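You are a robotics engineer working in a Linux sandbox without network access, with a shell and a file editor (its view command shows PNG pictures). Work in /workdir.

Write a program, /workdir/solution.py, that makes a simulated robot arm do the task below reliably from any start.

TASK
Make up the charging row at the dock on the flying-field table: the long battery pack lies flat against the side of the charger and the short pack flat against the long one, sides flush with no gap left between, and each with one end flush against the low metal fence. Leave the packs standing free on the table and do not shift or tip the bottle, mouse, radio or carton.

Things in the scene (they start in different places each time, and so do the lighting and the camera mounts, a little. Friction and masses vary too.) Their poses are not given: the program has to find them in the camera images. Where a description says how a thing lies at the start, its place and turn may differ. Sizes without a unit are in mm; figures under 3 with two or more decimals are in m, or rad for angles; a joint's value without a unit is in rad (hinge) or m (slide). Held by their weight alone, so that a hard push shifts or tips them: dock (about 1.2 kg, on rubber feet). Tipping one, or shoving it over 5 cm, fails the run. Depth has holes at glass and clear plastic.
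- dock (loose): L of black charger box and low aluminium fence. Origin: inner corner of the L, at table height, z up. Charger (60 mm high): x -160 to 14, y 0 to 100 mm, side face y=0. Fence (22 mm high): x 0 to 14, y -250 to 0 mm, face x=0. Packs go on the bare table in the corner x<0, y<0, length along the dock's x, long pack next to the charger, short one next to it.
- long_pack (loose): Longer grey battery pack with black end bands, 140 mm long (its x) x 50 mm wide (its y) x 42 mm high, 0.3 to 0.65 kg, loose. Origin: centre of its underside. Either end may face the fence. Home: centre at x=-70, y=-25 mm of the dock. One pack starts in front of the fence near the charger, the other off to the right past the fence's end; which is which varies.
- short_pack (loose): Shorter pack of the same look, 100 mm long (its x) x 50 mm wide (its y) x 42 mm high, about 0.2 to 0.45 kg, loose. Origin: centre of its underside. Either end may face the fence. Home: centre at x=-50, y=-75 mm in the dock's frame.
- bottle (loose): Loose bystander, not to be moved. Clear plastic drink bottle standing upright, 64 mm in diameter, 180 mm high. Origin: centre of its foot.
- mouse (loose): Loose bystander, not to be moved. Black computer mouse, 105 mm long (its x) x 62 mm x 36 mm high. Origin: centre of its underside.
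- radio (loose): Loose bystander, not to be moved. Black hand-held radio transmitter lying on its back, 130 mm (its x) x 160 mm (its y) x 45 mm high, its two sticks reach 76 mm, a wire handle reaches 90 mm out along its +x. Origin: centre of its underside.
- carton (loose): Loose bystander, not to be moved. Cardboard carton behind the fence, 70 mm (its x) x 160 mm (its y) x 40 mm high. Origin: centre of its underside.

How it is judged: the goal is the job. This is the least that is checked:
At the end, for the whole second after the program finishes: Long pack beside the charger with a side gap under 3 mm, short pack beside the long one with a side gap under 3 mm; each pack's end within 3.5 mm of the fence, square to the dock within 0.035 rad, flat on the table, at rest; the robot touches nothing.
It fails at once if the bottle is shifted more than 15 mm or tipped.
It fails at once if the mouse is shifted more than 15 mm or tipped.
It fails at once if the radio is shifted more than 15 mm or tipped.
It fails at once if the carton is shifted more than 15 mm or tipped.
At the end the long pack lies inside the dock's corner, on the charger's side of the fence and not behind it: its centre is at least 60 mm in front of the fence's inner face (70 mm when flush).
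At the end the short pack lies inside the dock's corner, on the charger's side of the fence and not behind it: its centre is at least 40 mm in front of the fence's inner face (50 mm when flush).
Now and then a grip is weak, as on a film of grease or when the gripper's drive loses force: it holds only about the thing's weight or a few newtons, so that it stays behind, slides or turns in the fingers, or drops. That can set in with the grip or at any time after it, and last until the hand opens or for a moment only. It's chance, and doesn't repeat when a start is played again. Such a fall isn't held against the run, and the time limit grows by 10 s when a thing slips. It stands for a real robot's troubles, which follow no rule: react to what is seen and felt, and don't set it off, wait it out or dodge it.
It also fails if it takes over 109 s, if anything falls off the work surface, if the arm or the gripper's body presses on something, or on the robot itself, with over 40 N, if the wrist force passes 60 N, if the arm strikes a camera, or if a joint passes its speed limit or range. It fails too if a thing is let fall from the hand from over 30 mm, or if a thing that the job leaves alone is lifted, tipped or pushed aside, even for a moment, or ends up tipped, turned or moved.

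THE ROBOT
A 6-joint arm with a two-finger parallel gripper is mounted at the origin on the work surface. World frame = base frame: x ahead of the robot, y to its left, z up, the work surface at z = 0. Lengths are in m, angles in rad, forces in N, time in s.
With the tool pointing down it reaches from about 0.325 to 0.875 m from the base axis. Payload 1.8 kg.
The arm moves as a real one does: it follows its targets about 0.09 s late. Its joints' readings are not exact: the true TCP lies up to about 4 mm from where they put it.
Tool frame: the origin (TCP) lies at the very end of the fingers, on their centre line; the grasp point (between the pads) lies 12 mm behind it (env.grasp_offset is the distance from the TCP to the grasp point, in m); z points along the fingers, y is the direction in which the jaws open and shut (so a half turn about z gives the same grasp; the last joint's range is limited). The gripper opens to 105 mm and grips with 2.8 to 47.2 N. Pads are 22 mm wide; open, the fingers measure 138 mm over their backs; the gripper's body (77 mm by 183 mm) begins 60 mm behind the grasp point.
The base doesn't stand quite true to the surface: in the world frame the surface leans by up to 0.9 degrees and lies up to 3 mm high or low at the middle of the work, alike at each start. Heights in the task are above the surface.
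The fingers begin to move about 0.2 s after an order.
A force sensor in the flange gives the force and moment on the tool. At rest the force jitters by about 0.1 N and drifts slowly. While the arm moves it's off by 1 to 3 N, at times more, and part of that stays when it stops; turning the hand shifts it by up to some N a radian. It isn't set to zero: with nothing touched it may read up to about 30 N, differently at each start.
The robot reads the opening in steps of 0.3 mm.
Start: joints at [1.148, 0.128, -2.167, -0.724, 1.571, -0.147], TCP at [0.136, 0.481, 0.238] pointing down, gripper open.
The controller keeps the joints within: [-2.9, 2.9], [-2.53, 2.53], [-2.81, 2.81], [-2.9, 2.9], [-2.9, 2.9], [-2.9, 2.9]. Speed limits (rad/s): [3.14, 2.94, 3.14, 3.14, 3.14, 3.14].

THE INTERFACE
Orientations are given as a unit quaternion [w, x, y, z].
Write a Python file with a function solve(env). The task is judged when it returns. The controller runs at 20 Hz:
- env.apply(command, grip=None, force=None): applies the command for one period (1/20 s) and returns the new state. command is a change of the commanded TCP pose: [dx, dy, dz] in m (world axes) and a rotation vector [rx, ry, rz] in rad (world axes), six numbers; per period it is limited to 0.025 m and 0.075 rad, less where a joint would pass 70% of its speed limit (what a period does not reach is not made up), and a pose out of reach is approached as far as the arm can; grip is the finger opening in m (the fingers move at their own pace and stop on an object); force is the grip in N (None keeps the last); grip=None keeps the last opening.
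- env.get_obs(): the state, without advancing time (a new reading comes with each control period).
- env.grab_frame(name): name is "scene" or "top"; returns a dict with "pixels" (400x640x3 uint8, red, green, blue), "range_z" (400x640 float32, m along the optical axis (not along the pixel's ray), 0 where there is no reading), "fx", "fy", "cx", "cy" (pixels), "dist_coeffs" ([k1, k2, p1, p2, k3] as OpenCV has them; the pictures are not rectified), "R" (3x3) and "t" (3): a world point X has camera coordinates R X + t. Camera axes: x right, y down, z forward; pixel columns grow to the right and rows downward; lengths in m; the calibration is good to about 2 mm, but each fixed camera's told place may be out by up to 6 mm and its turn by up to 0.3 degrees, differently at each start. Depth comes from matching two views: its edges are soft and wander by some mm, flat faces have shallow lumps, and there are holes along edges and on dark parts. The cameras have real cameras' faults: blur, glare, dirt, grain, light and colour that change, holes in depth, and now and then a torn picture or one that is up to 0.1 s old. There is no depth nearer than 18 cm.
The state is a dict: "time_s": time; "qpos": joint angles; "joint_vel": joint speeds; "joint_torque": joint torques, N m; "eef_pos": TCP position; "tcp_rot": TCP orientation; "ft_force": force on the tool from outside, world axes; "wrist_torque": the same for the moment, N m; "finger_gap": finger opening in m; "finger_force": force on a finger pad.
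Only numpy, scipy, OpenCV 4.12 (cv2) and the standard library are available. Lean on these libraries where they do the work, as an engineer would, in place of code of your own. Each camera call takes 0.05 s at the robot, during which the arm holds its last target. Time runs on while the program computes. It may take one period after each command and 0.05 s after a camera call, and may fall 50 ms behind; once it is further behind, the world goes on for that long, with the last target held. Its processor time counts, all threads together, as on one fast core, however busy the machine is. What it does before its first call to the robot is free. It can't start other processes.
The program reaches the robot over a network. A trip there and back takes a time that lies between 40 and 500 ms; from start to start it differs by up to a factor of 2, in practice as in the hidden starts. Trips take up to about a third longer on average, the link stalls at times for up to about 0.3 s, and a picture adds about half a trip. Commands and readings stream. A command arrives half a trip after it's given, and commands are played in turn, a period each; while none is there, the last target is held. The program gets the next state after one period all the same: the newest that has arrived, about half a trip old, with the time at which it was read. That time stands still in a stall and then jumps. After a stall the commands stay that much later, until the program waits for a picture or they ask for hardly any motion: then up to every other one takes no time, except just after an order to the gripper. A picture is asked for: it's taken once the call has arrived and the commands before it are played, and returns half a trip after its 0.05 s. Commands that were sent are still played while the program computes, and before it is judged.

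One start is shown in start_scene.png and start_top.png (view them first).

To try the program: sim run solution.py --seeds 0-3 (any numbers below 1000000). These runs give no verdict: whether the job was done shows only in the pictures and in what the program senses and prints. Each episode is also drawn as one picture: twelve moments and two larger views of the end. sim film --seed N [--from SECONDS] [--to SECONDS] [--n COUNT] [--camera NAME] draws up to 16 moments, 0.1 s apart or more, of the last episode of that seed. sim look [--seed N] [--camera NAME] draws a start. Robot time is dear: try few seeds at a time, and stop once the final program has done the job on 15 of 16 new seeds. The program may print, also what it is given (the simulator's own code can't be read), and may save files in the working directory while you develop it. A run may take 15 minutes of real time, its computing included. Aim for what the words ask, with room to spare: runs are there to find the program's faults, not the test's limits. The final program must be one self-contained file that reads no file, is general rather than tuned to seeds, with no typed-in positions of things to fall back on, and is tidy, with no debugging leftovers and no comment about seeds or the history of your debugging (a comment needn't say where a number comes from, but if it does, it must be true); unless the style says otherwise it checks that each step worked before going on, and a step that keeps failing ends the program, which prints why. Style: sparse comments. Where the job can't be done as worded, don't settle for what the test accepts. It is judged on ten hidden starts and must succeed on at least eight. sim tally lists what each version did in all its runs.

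View /workdir/start_scene.png

View /workdir/start_top.png

```bash
cd /workdir; ls -la; sim --help; sim run --help; sim look --help; sim film --help; nproc; python3 -V; python3 -c "import matplotlib"
```

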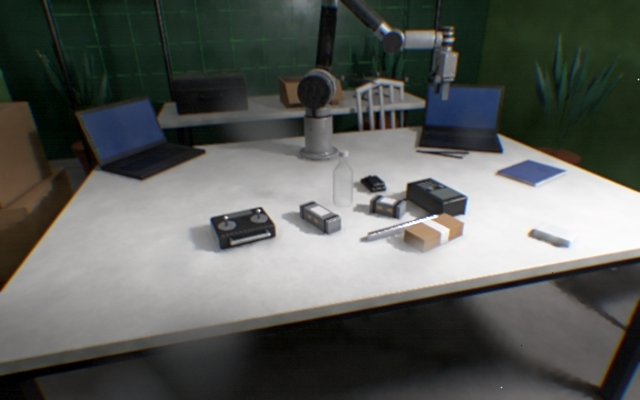

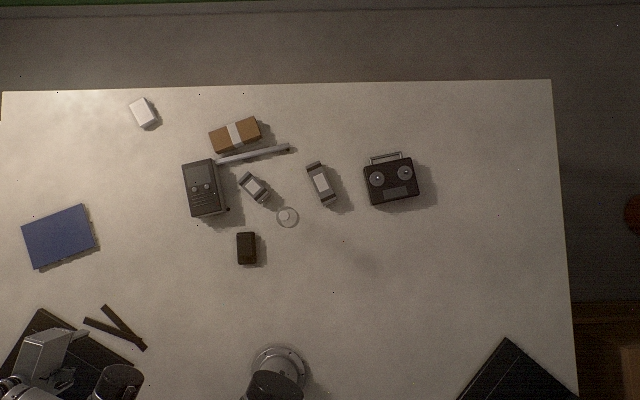

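```text
total 680
drwxr-xr-x  3 agent agent   4096 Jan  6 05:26 .
drwxr-xr-x 23 root  root    4096 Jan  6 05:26 ..
drwxr-xr-x  2 agent agent   4096 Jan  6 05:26 pics
-rw-r--r--  1 agent agent 282829 Jan  1  1970 start_scene.png
-rw-r--r--  1 agent agent 395632 Jan  1  1970 start_top.png
usage: sim [-h] {run,look,film,tally} ...

positional arguments:
  {run,look,film,tally}

options:
  -h, --help            show this help message and exit
usage: sim run [-h] [--seeds SEEDS] [--film] program

positional arguments:
  program

options:
  -h, --help     show this help message and exit
  --seeds SEEDS
  --film
usage: sim look [-h] [--seed SEED] [--camera CAMERA]

options:
  -h, --help       show this help message and exit
  --seed SEED
  --camera CAMERA
usage: sim film [-h] [--seed SEED] [--from START] [--to STOP] [--n N]
                [--camera CAMERA]

options:
  -h, --help       show this help message and exit
  --seed SEED
  --from START
  --to STOP
  --n N
  --camera CAMERA
4
Python 3.13.15
Traceback (most recent call last):
  File "<string>", line 1, in <module>
    import matplotlib
ModuleNotFoundError: No module named 'matplotlib'
```

```bash
cd /workdir; mkdir -p data; cat > cap.py <<'E'
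import numpy as np, pickle, os, time
def solve(env):
    o=env.get_obs()
    fr=[]
    ts=[]
    for i in range(4):
        for n in ("top","scene"):
            f=env.grab_frame(n); f['name']=n; fr.append(f); ts.append(env.get_obs()['time_s'])
    k=len(os.listdir('/workdir/data'))
    pickle.dump((o,fr),open(f'/workdir/data/c{k}.pkl','wb'))
    print(k,np.round(ts,2))
    if k==0:
        print(o, env.grasp_offset, [a for a in dir(env) if a[0]!='_'])
        for f in fr[:2]: print({a:b for a,b in f.items() if a not in('pixels','range_z')})
E
sim run cap.py --seeds 0-7; ls data pics
```

```text
seed 0: ran (3.73 s)
  peaks (forces smoothed over 0.04 s; joint_speed as a share of its limit): {'wrist_N': 0.02, 'joint_speed': 0.0}
  printed:
    2 [0.21 0.54 0.83 1.15 1.45 1.77 2.04 2.34]
seed 1: ran (3.28 s)
  peaks (forces smoothed over 0.04 s; joint_speed as a share of its limit): {'wrist_N': 0.02, 'joint_speed': 0.0}
  printed:
    0 [0.18 0.42 0.68 0.92 1.18 1.42 1.68 1.92]
    {'time_s': 0.0, 'qpos': array([ 1.14829195,  0.12880777, -2.16789368, -0.72374471,  1.57079496,
           -0.14669818]), 'joint_vel': array([-0.00067177,  0.00076254, -0.00312443, -0.0002283 ,  0.00398608,
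            0.00290295]), 'joint_torque': array([ 2.50450817e-01, -1.66937713e+01,  1.27080651e+01, -3.29154164e+00,
            1.69651811e-02,  6.02024386e-03]), 'eef_pos': array([0.13591266, 0.48058247, 0.23758235]), 'tcp_rot': array([ 5.19231225e-04,  7.97596787e-01,  6.03190019e-01, -9.47230236e-04]), 'ft_force': array([ 0.39222637, -4.31542464, -1.72231442]), 'wrist_torque': array([-0.03374883,  0.02191487, -0.03956441]), 'finger_force': 0.0, 'finger_gap': 0.10535} 0.0115 ['IKError', 'apply', 'get_obs', 'grab_frame', 'grasp_offset']
    {'fx': 360.09444444444443, 'fy': 359.6388888888889, 'cx': 323.3777777777778, 'cy': 199.73888888888888, 'dist_coeffs': array([-0.0562 ,  0.06441,  0.0006 ,  0.00081, -0.02084]), 'R': array([[-0.02005085, -0.99978814,  0.00465206],
           [-0.99014839,  0.01921216, -0.13869772],
           [ 0.13857896, -0.00738724, -0.99032384]]), 't': array([-0.1249494 ,  0.54707556,  1.12182295]), 'name': 'top'}
    {'fx': 388.57, 'fy': 388.52, 'cx': 314.81, 'cy': 204.15, 'dist_coeffs': array([-0.04981,  0.05189, -0.00034,  0.00079, -0.01515]), 'R': array([[ 0.25082162,  0.96802356,  0.00434816],
           [ 0.43042454, -0.10750043, -0.89620219],
           [-0.86707741,  0.22665844, -0.44362453]]), 't': array([-0.0119748 , -0.22501387,  1.71112477]), 'name': 'scene'}
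seed 2: ran (3.44 s)
  peaks (forces smoothed over 0.04 s; joint_speed as a share of its limit): {'wrist_N': 0.02, 'joint_speed': 0.0}
  printed:
    1 [0.25 0.5  0.74 1.02 1.27 1.52 1.79 2.08]
seed 3: ran (4.16 s)
  peaks (forces smoothed over 0.04 s; joint_speed as a share of its limit): {'wrist_N': 0.02, 'joint_speed': 0.0}
  printed:
    3 [0.25 0.61 1.01 1.32 1.69 2.06 2.4  2.76]
seed 4: ran (4.18 s)
  peaks (forces smoothed over 0.04 s; joint_speed as a share of its limit): {'wrist_N': 0.02, 'joint_speed': 0.0}
  printed:
    7 [0.28 0.62 0.96 1.27 1.68 2.07 2.41 2.77]
seed 5: ran (3.37 s)
  peaks (forces smoothed over 0.04 s; joint_speed as a share of its limit): {'wrist_N': 0.02, 'joint_speed': 0.0}
  printed:
    4 [0.12 0.52 0.78 1.03 1.26 1.52 1.74 1.98]
seed 6: ran (4.18 s)
  peaks (forces smoothed over 0.04 s; joint_speed as a share of its limit): {'wrist_N': 0.02, 'joint_speed': 0.0}
  printed:
    5 [0.25 0.57 0.91 1.41 1.75 2.08 2.42 2.78]
seed 7: ran (4.22 s)
  peaks (forces smoothed over 0.04 s; joint_speed as a share of its limit): {'wrist_N': 0.02, 'joint_speed': 0.0}
  printed:
    6 [0.26 0.65 0.98 1.27 1.71 2.08 2.45 2.82]
8 run
data:
c0.pkl
c1.pkl
c2.pkl
c3.pkl
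c4.pkl
c5.pkl
c6.pkl
c7.pkl

pics:
```

```bash
cd /workdir; cat > v.py <<'E'
import numpy as np,pickle,cv2
def rays(f,uv):
    K=np.array([[f['fx'],0,f['cx']],[0,f['fy'],f['cy']],[0,0,1]])
    return cv2.undistortPoints(uv.reshape(-1,1,2).astype(float),K,f['dist_coeffs']).reshape(-1,2)
T=[];H=[];S=[];SH=[]
for k in range(8):
    o,fr=pickle.load(open(f'data/c{k}.pkl','rb'))
    for n,A,B,box in(('top',T,H,(150,80,450,290)),('scene',S,SH,(200,110,500,320))):
        fs=[f for f in fr if f['name']==n]; f=fs[0]
        im=np.median([g['pixels'] for g in fs],0).astype(np.uint8)
        d=f['range_z']
        v,u=np.mgrid[:400,:640]
        r=rays(f,np.stack([u,v],-1)); r=np.c_[r,np.ones(len(r))]
        P=((r*d.reshape(-1,1))-f['t'])@f['R']
        z=P[:,2].reshape(400,640)
        c=cv2.applyColorMap(np.clip((z+.015)/.09*255,0,255).astype(np.uint8),cv2.COLORMAP_TURBO); c[d==0]=0
        x0,y0,x1,y1=box
        A.append(cv2.resize(im[y0:y1,x0:x1,::-1],None,fx=3,fy=3,interpolation=cv2.INTER_CUBIC))
        B.append(cv2.resize(c[y0:y1,x0:x1],None,fx=3,fy=3,interpolation=cv2.INTER_NEAREST))
        if n=='top':print(-f['R'].T@f['t'])
        else: print('  ',-f['R'].T@f['t'])
cv2.imwrite('pics/a.png',np.vstack([np.hstack([T[i],H[i]]) for i in range(3)]))
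cv2.imwrite('pics/b.png',np.vstack([np.hstack([S[i],SH[i]]) for i in range(3)]))
cv2.imwrite('pics/c.png',np.vstack([np.hstack([T[i],T[i+1]]) for i in (2,4,6)]))
E
python3 v.py
```

View /workdir/pics/a.png

View /workdir/pics/b.png

View /workdir/pics/c.png

```text
[ 0.38371958 -0.12714625  1.18742741]
   [ 1.58353266 -0.40043806  0.55749107]
[ 0.39507931 -0.11014739  1.19274704]
   [ 1.59973115 -0.37266954  0.58162252]
[ 0.40149957 -0.1378901   1.16668664]
   [ 1.58023763 -0.37871067  0.59564894]
[ 0.40809508 -0.12693692  1.19396572]
   [ 1.59893751 -0.38809935  0.58301363]
[ 0.39378981 -0.11537627  1.17852361]
   [ 1.58675325 -0.39103053  0.58170733]
[ 0.42092113 -0.141352    1.18150137]
   [ 1.58199743 -0.38457008  0.58826027]
[ 0.38072515 -0.13670418  1.17148083]
   [ 1.57499785 -0.39621152  0.55668331]
[ 0.38473044 -0.14022089  1.1909371 ]
   [ 1.59651512 -0.36302039  0.58241663]
```

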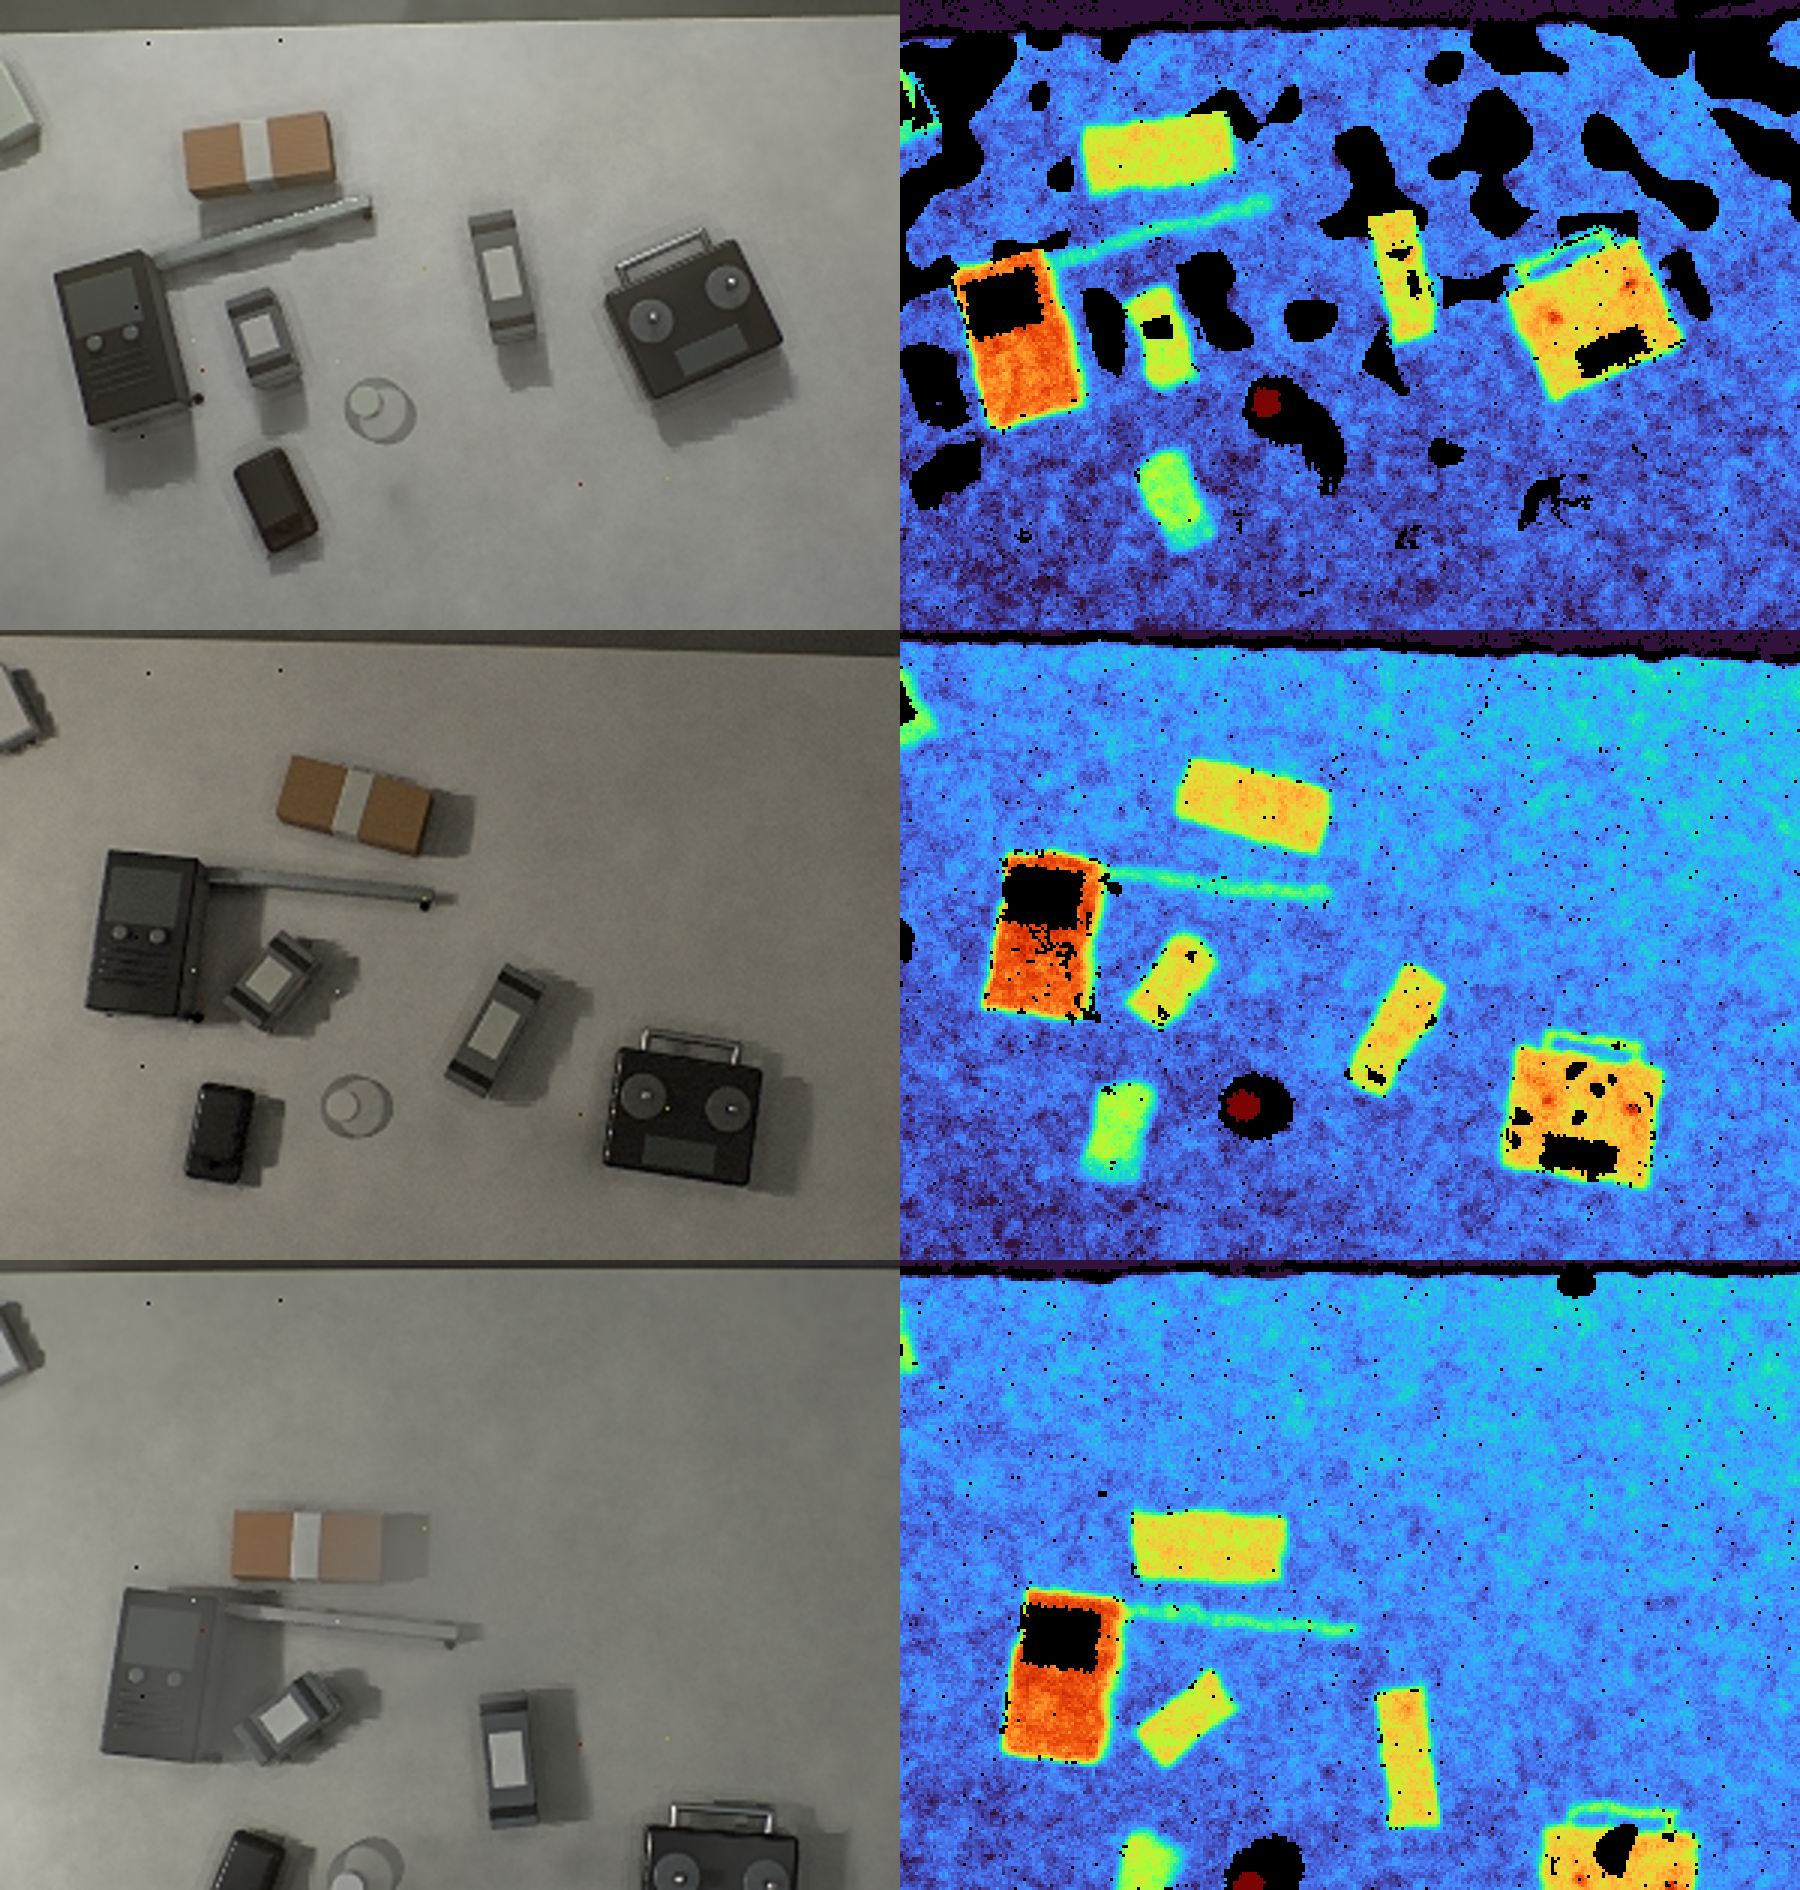

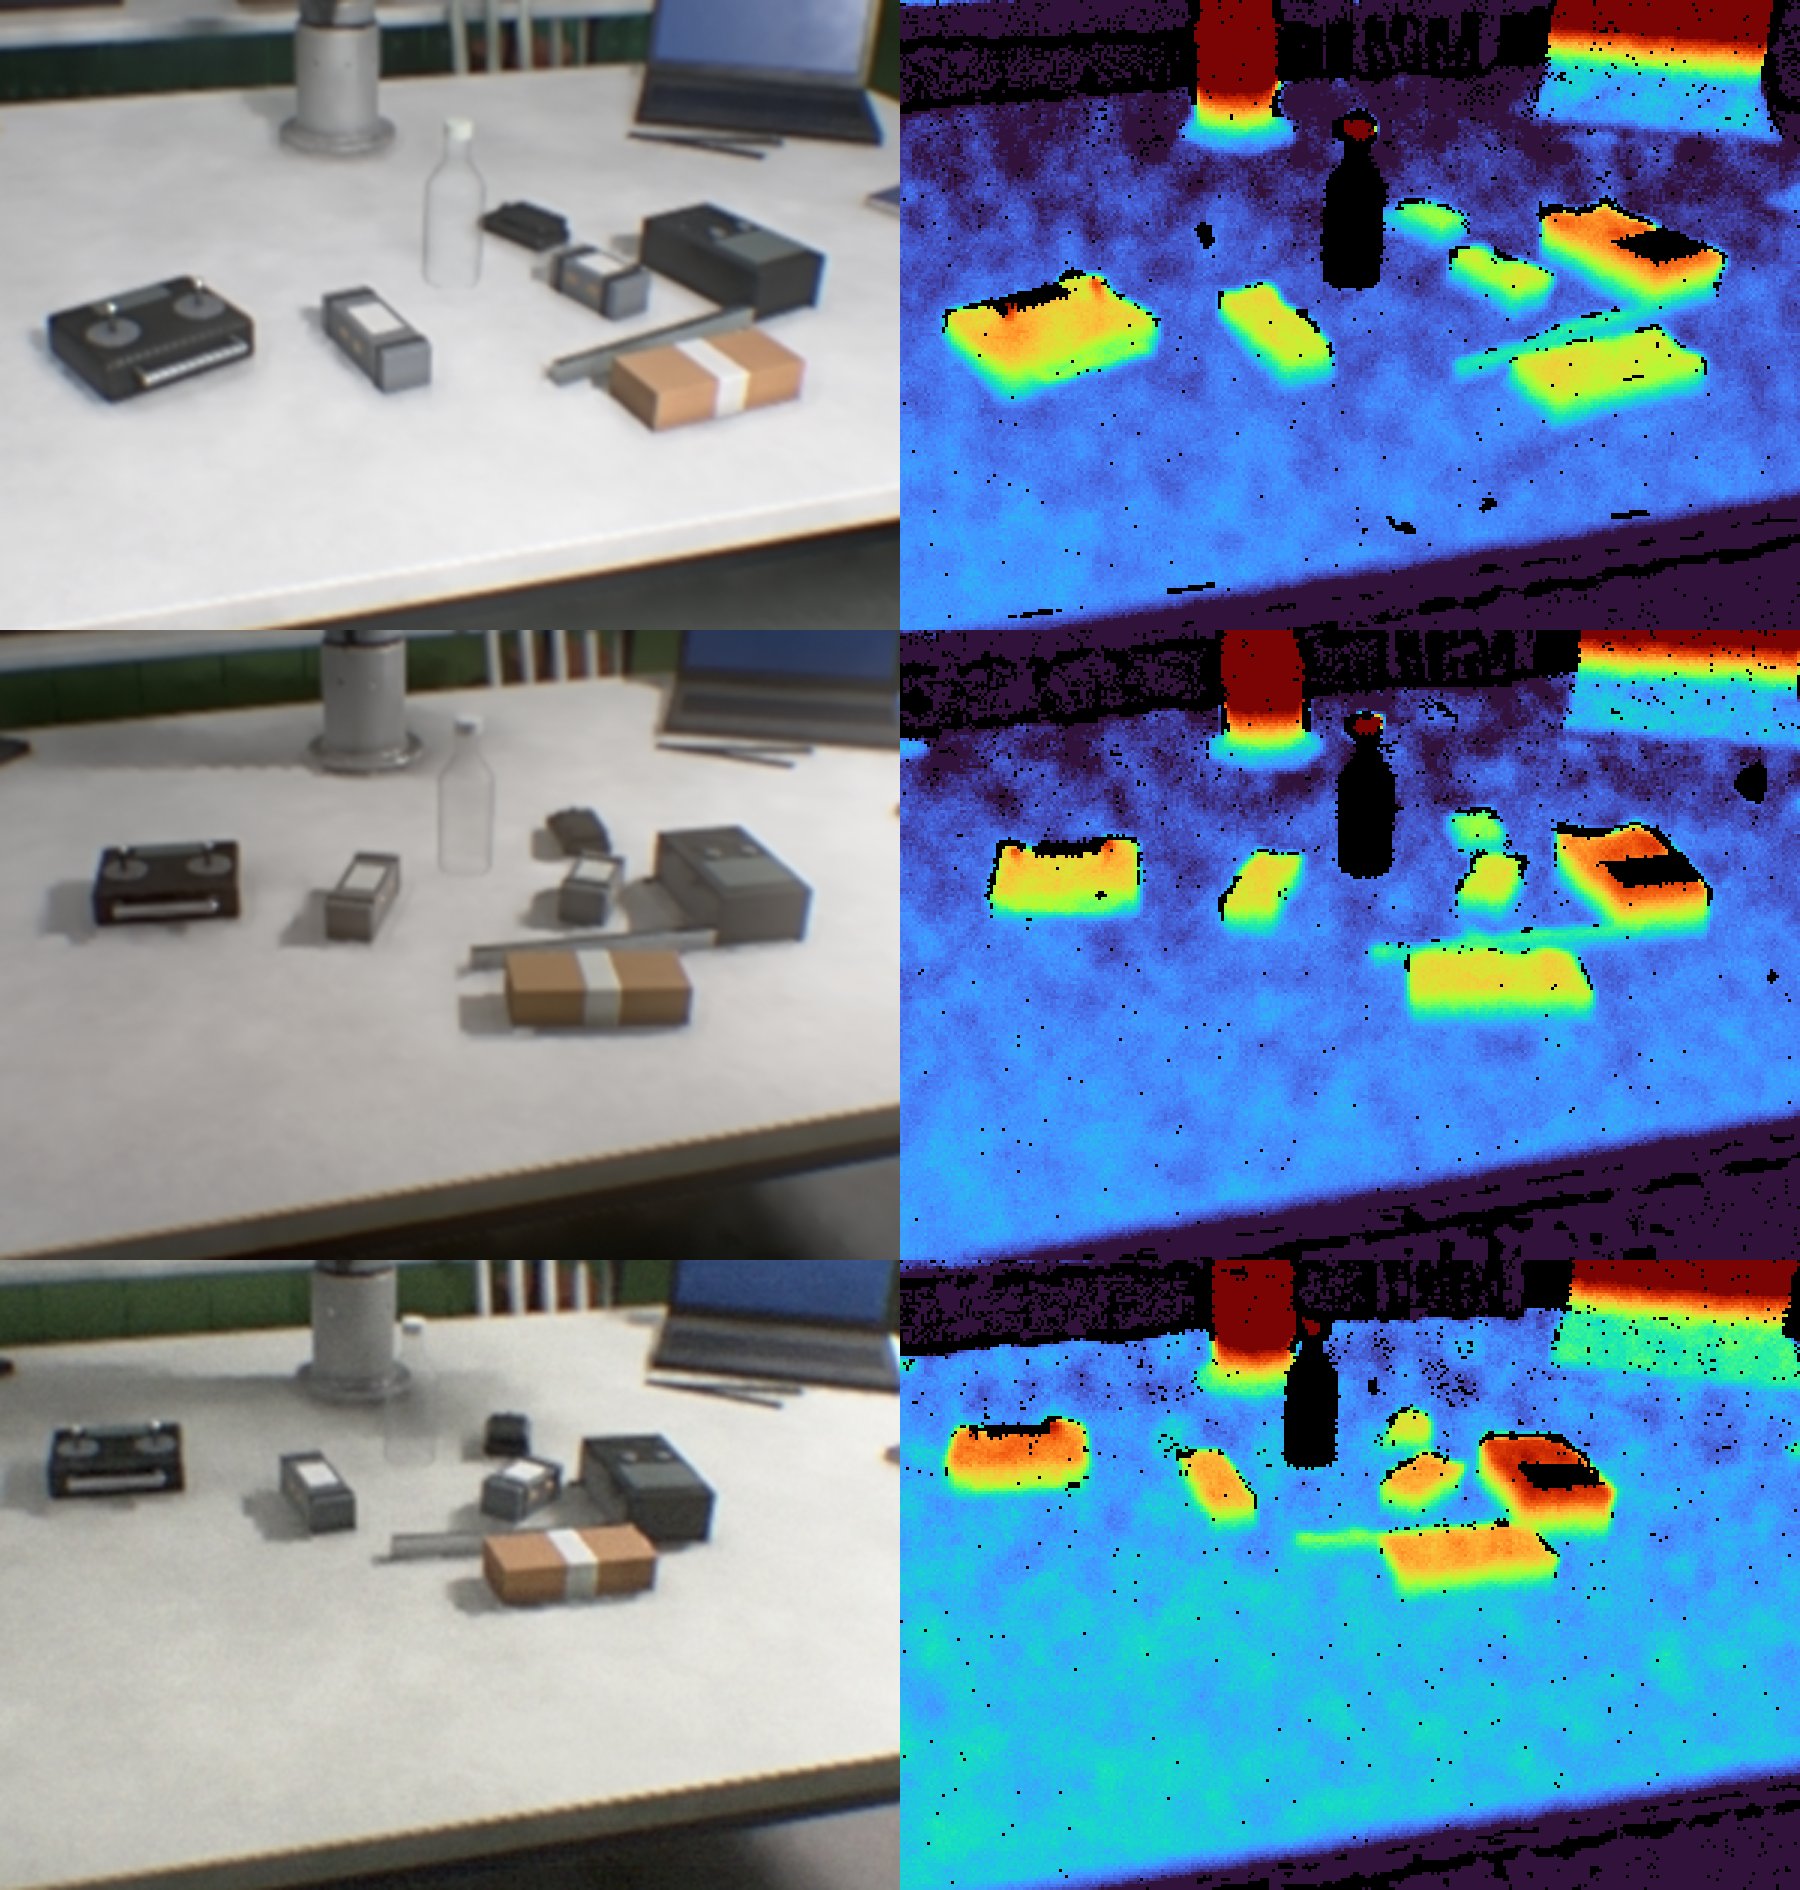

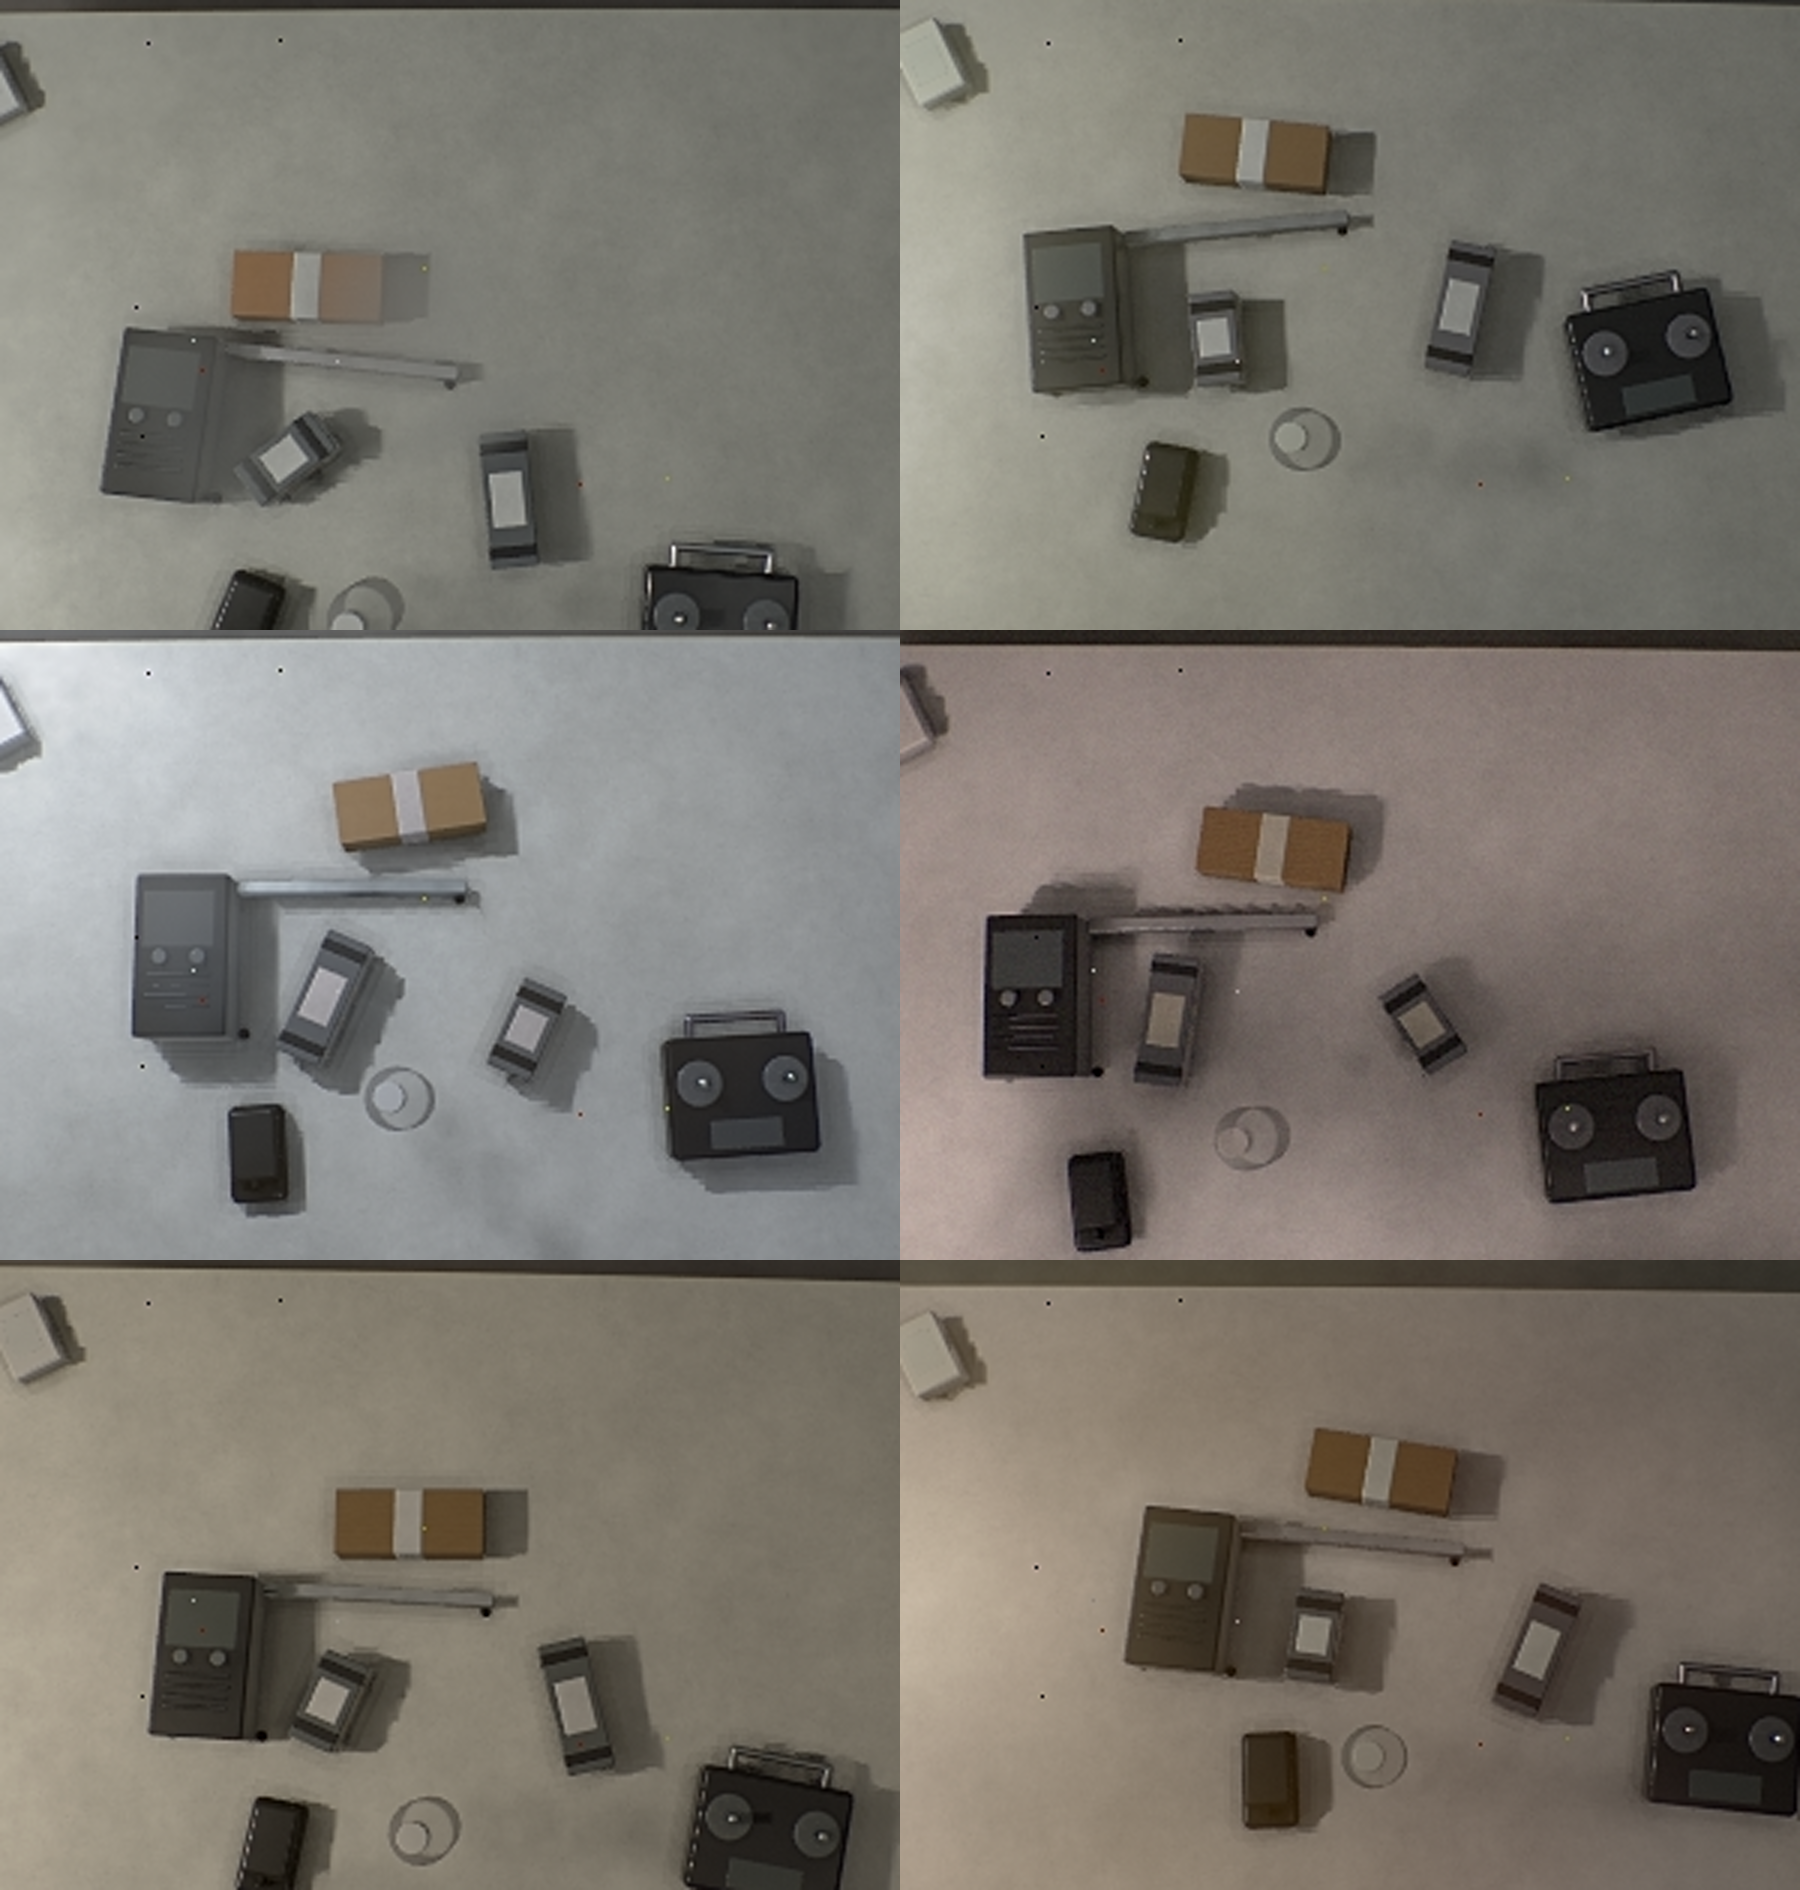

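```bash
cd /workdir; cat > v2.py <<'E'
import numpy as np,pickle,cv2
rows=[]
for k in (0,4):
    o,fr=pickle.load(open(f'data/c{k}.pkl','rb'))
    fs=[f for f in fr if f['name']=='top']
    r=[]
    for f in fs:
        d=f['range_z']
        v,u=np.mgrid[:400,:640]
        K=np.array([[f['fx'],0,f['cx']],[0,f['fy'],f['cy']],[0,0,1]])
        q=cv2.undistortPoints(np.stack([u,v],-1).reshape(-1,1,2).astype(float),K,f['dist_coeffs']).reshape(-1,2)
        P=((np.c_[q,np.ones(len(q))]*d.reshape(-1,1))-f['t'])@f['R']; z=P[:,2].reshape(400,640)
        c=cv2.applyColorMap(np.clip((z+.015)/.09*255,0,255).astype(np.uint8),cv2.COLORMAP_TURBO); c[d==0]=0
        r.append(cv2.resize(c[130:240,160:310],None,fx=3,fy=3,interpolation=0))
    rows.append(np.hstack(r))
    rows.append(np.hstack([cv2.resize(f['pixels'][130:240,160:310,::-1],None,fx=3,fy=3,interpolation=cv2.INTER_CUBIC) for f in fs]))
o,fr=pickle.load(open(f'data/c0.pkl','rb'))
a=cv2.resize(fr[1]['pixels'][0:130,330:555,::-1],None,fx=8,fy=8,interpolation=cv2.INTER_CUBIC)
cv2.imwrite('pics/a.png',np.vstack(rows+[a]))
E
python3 v2.py; sim look --seed 0; sim look --seed 0 --camera foo
```

View /workdir/pics/a.png

```text
picture: /workdir/pics/look_1.png
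refused: cameras: scene, top
```

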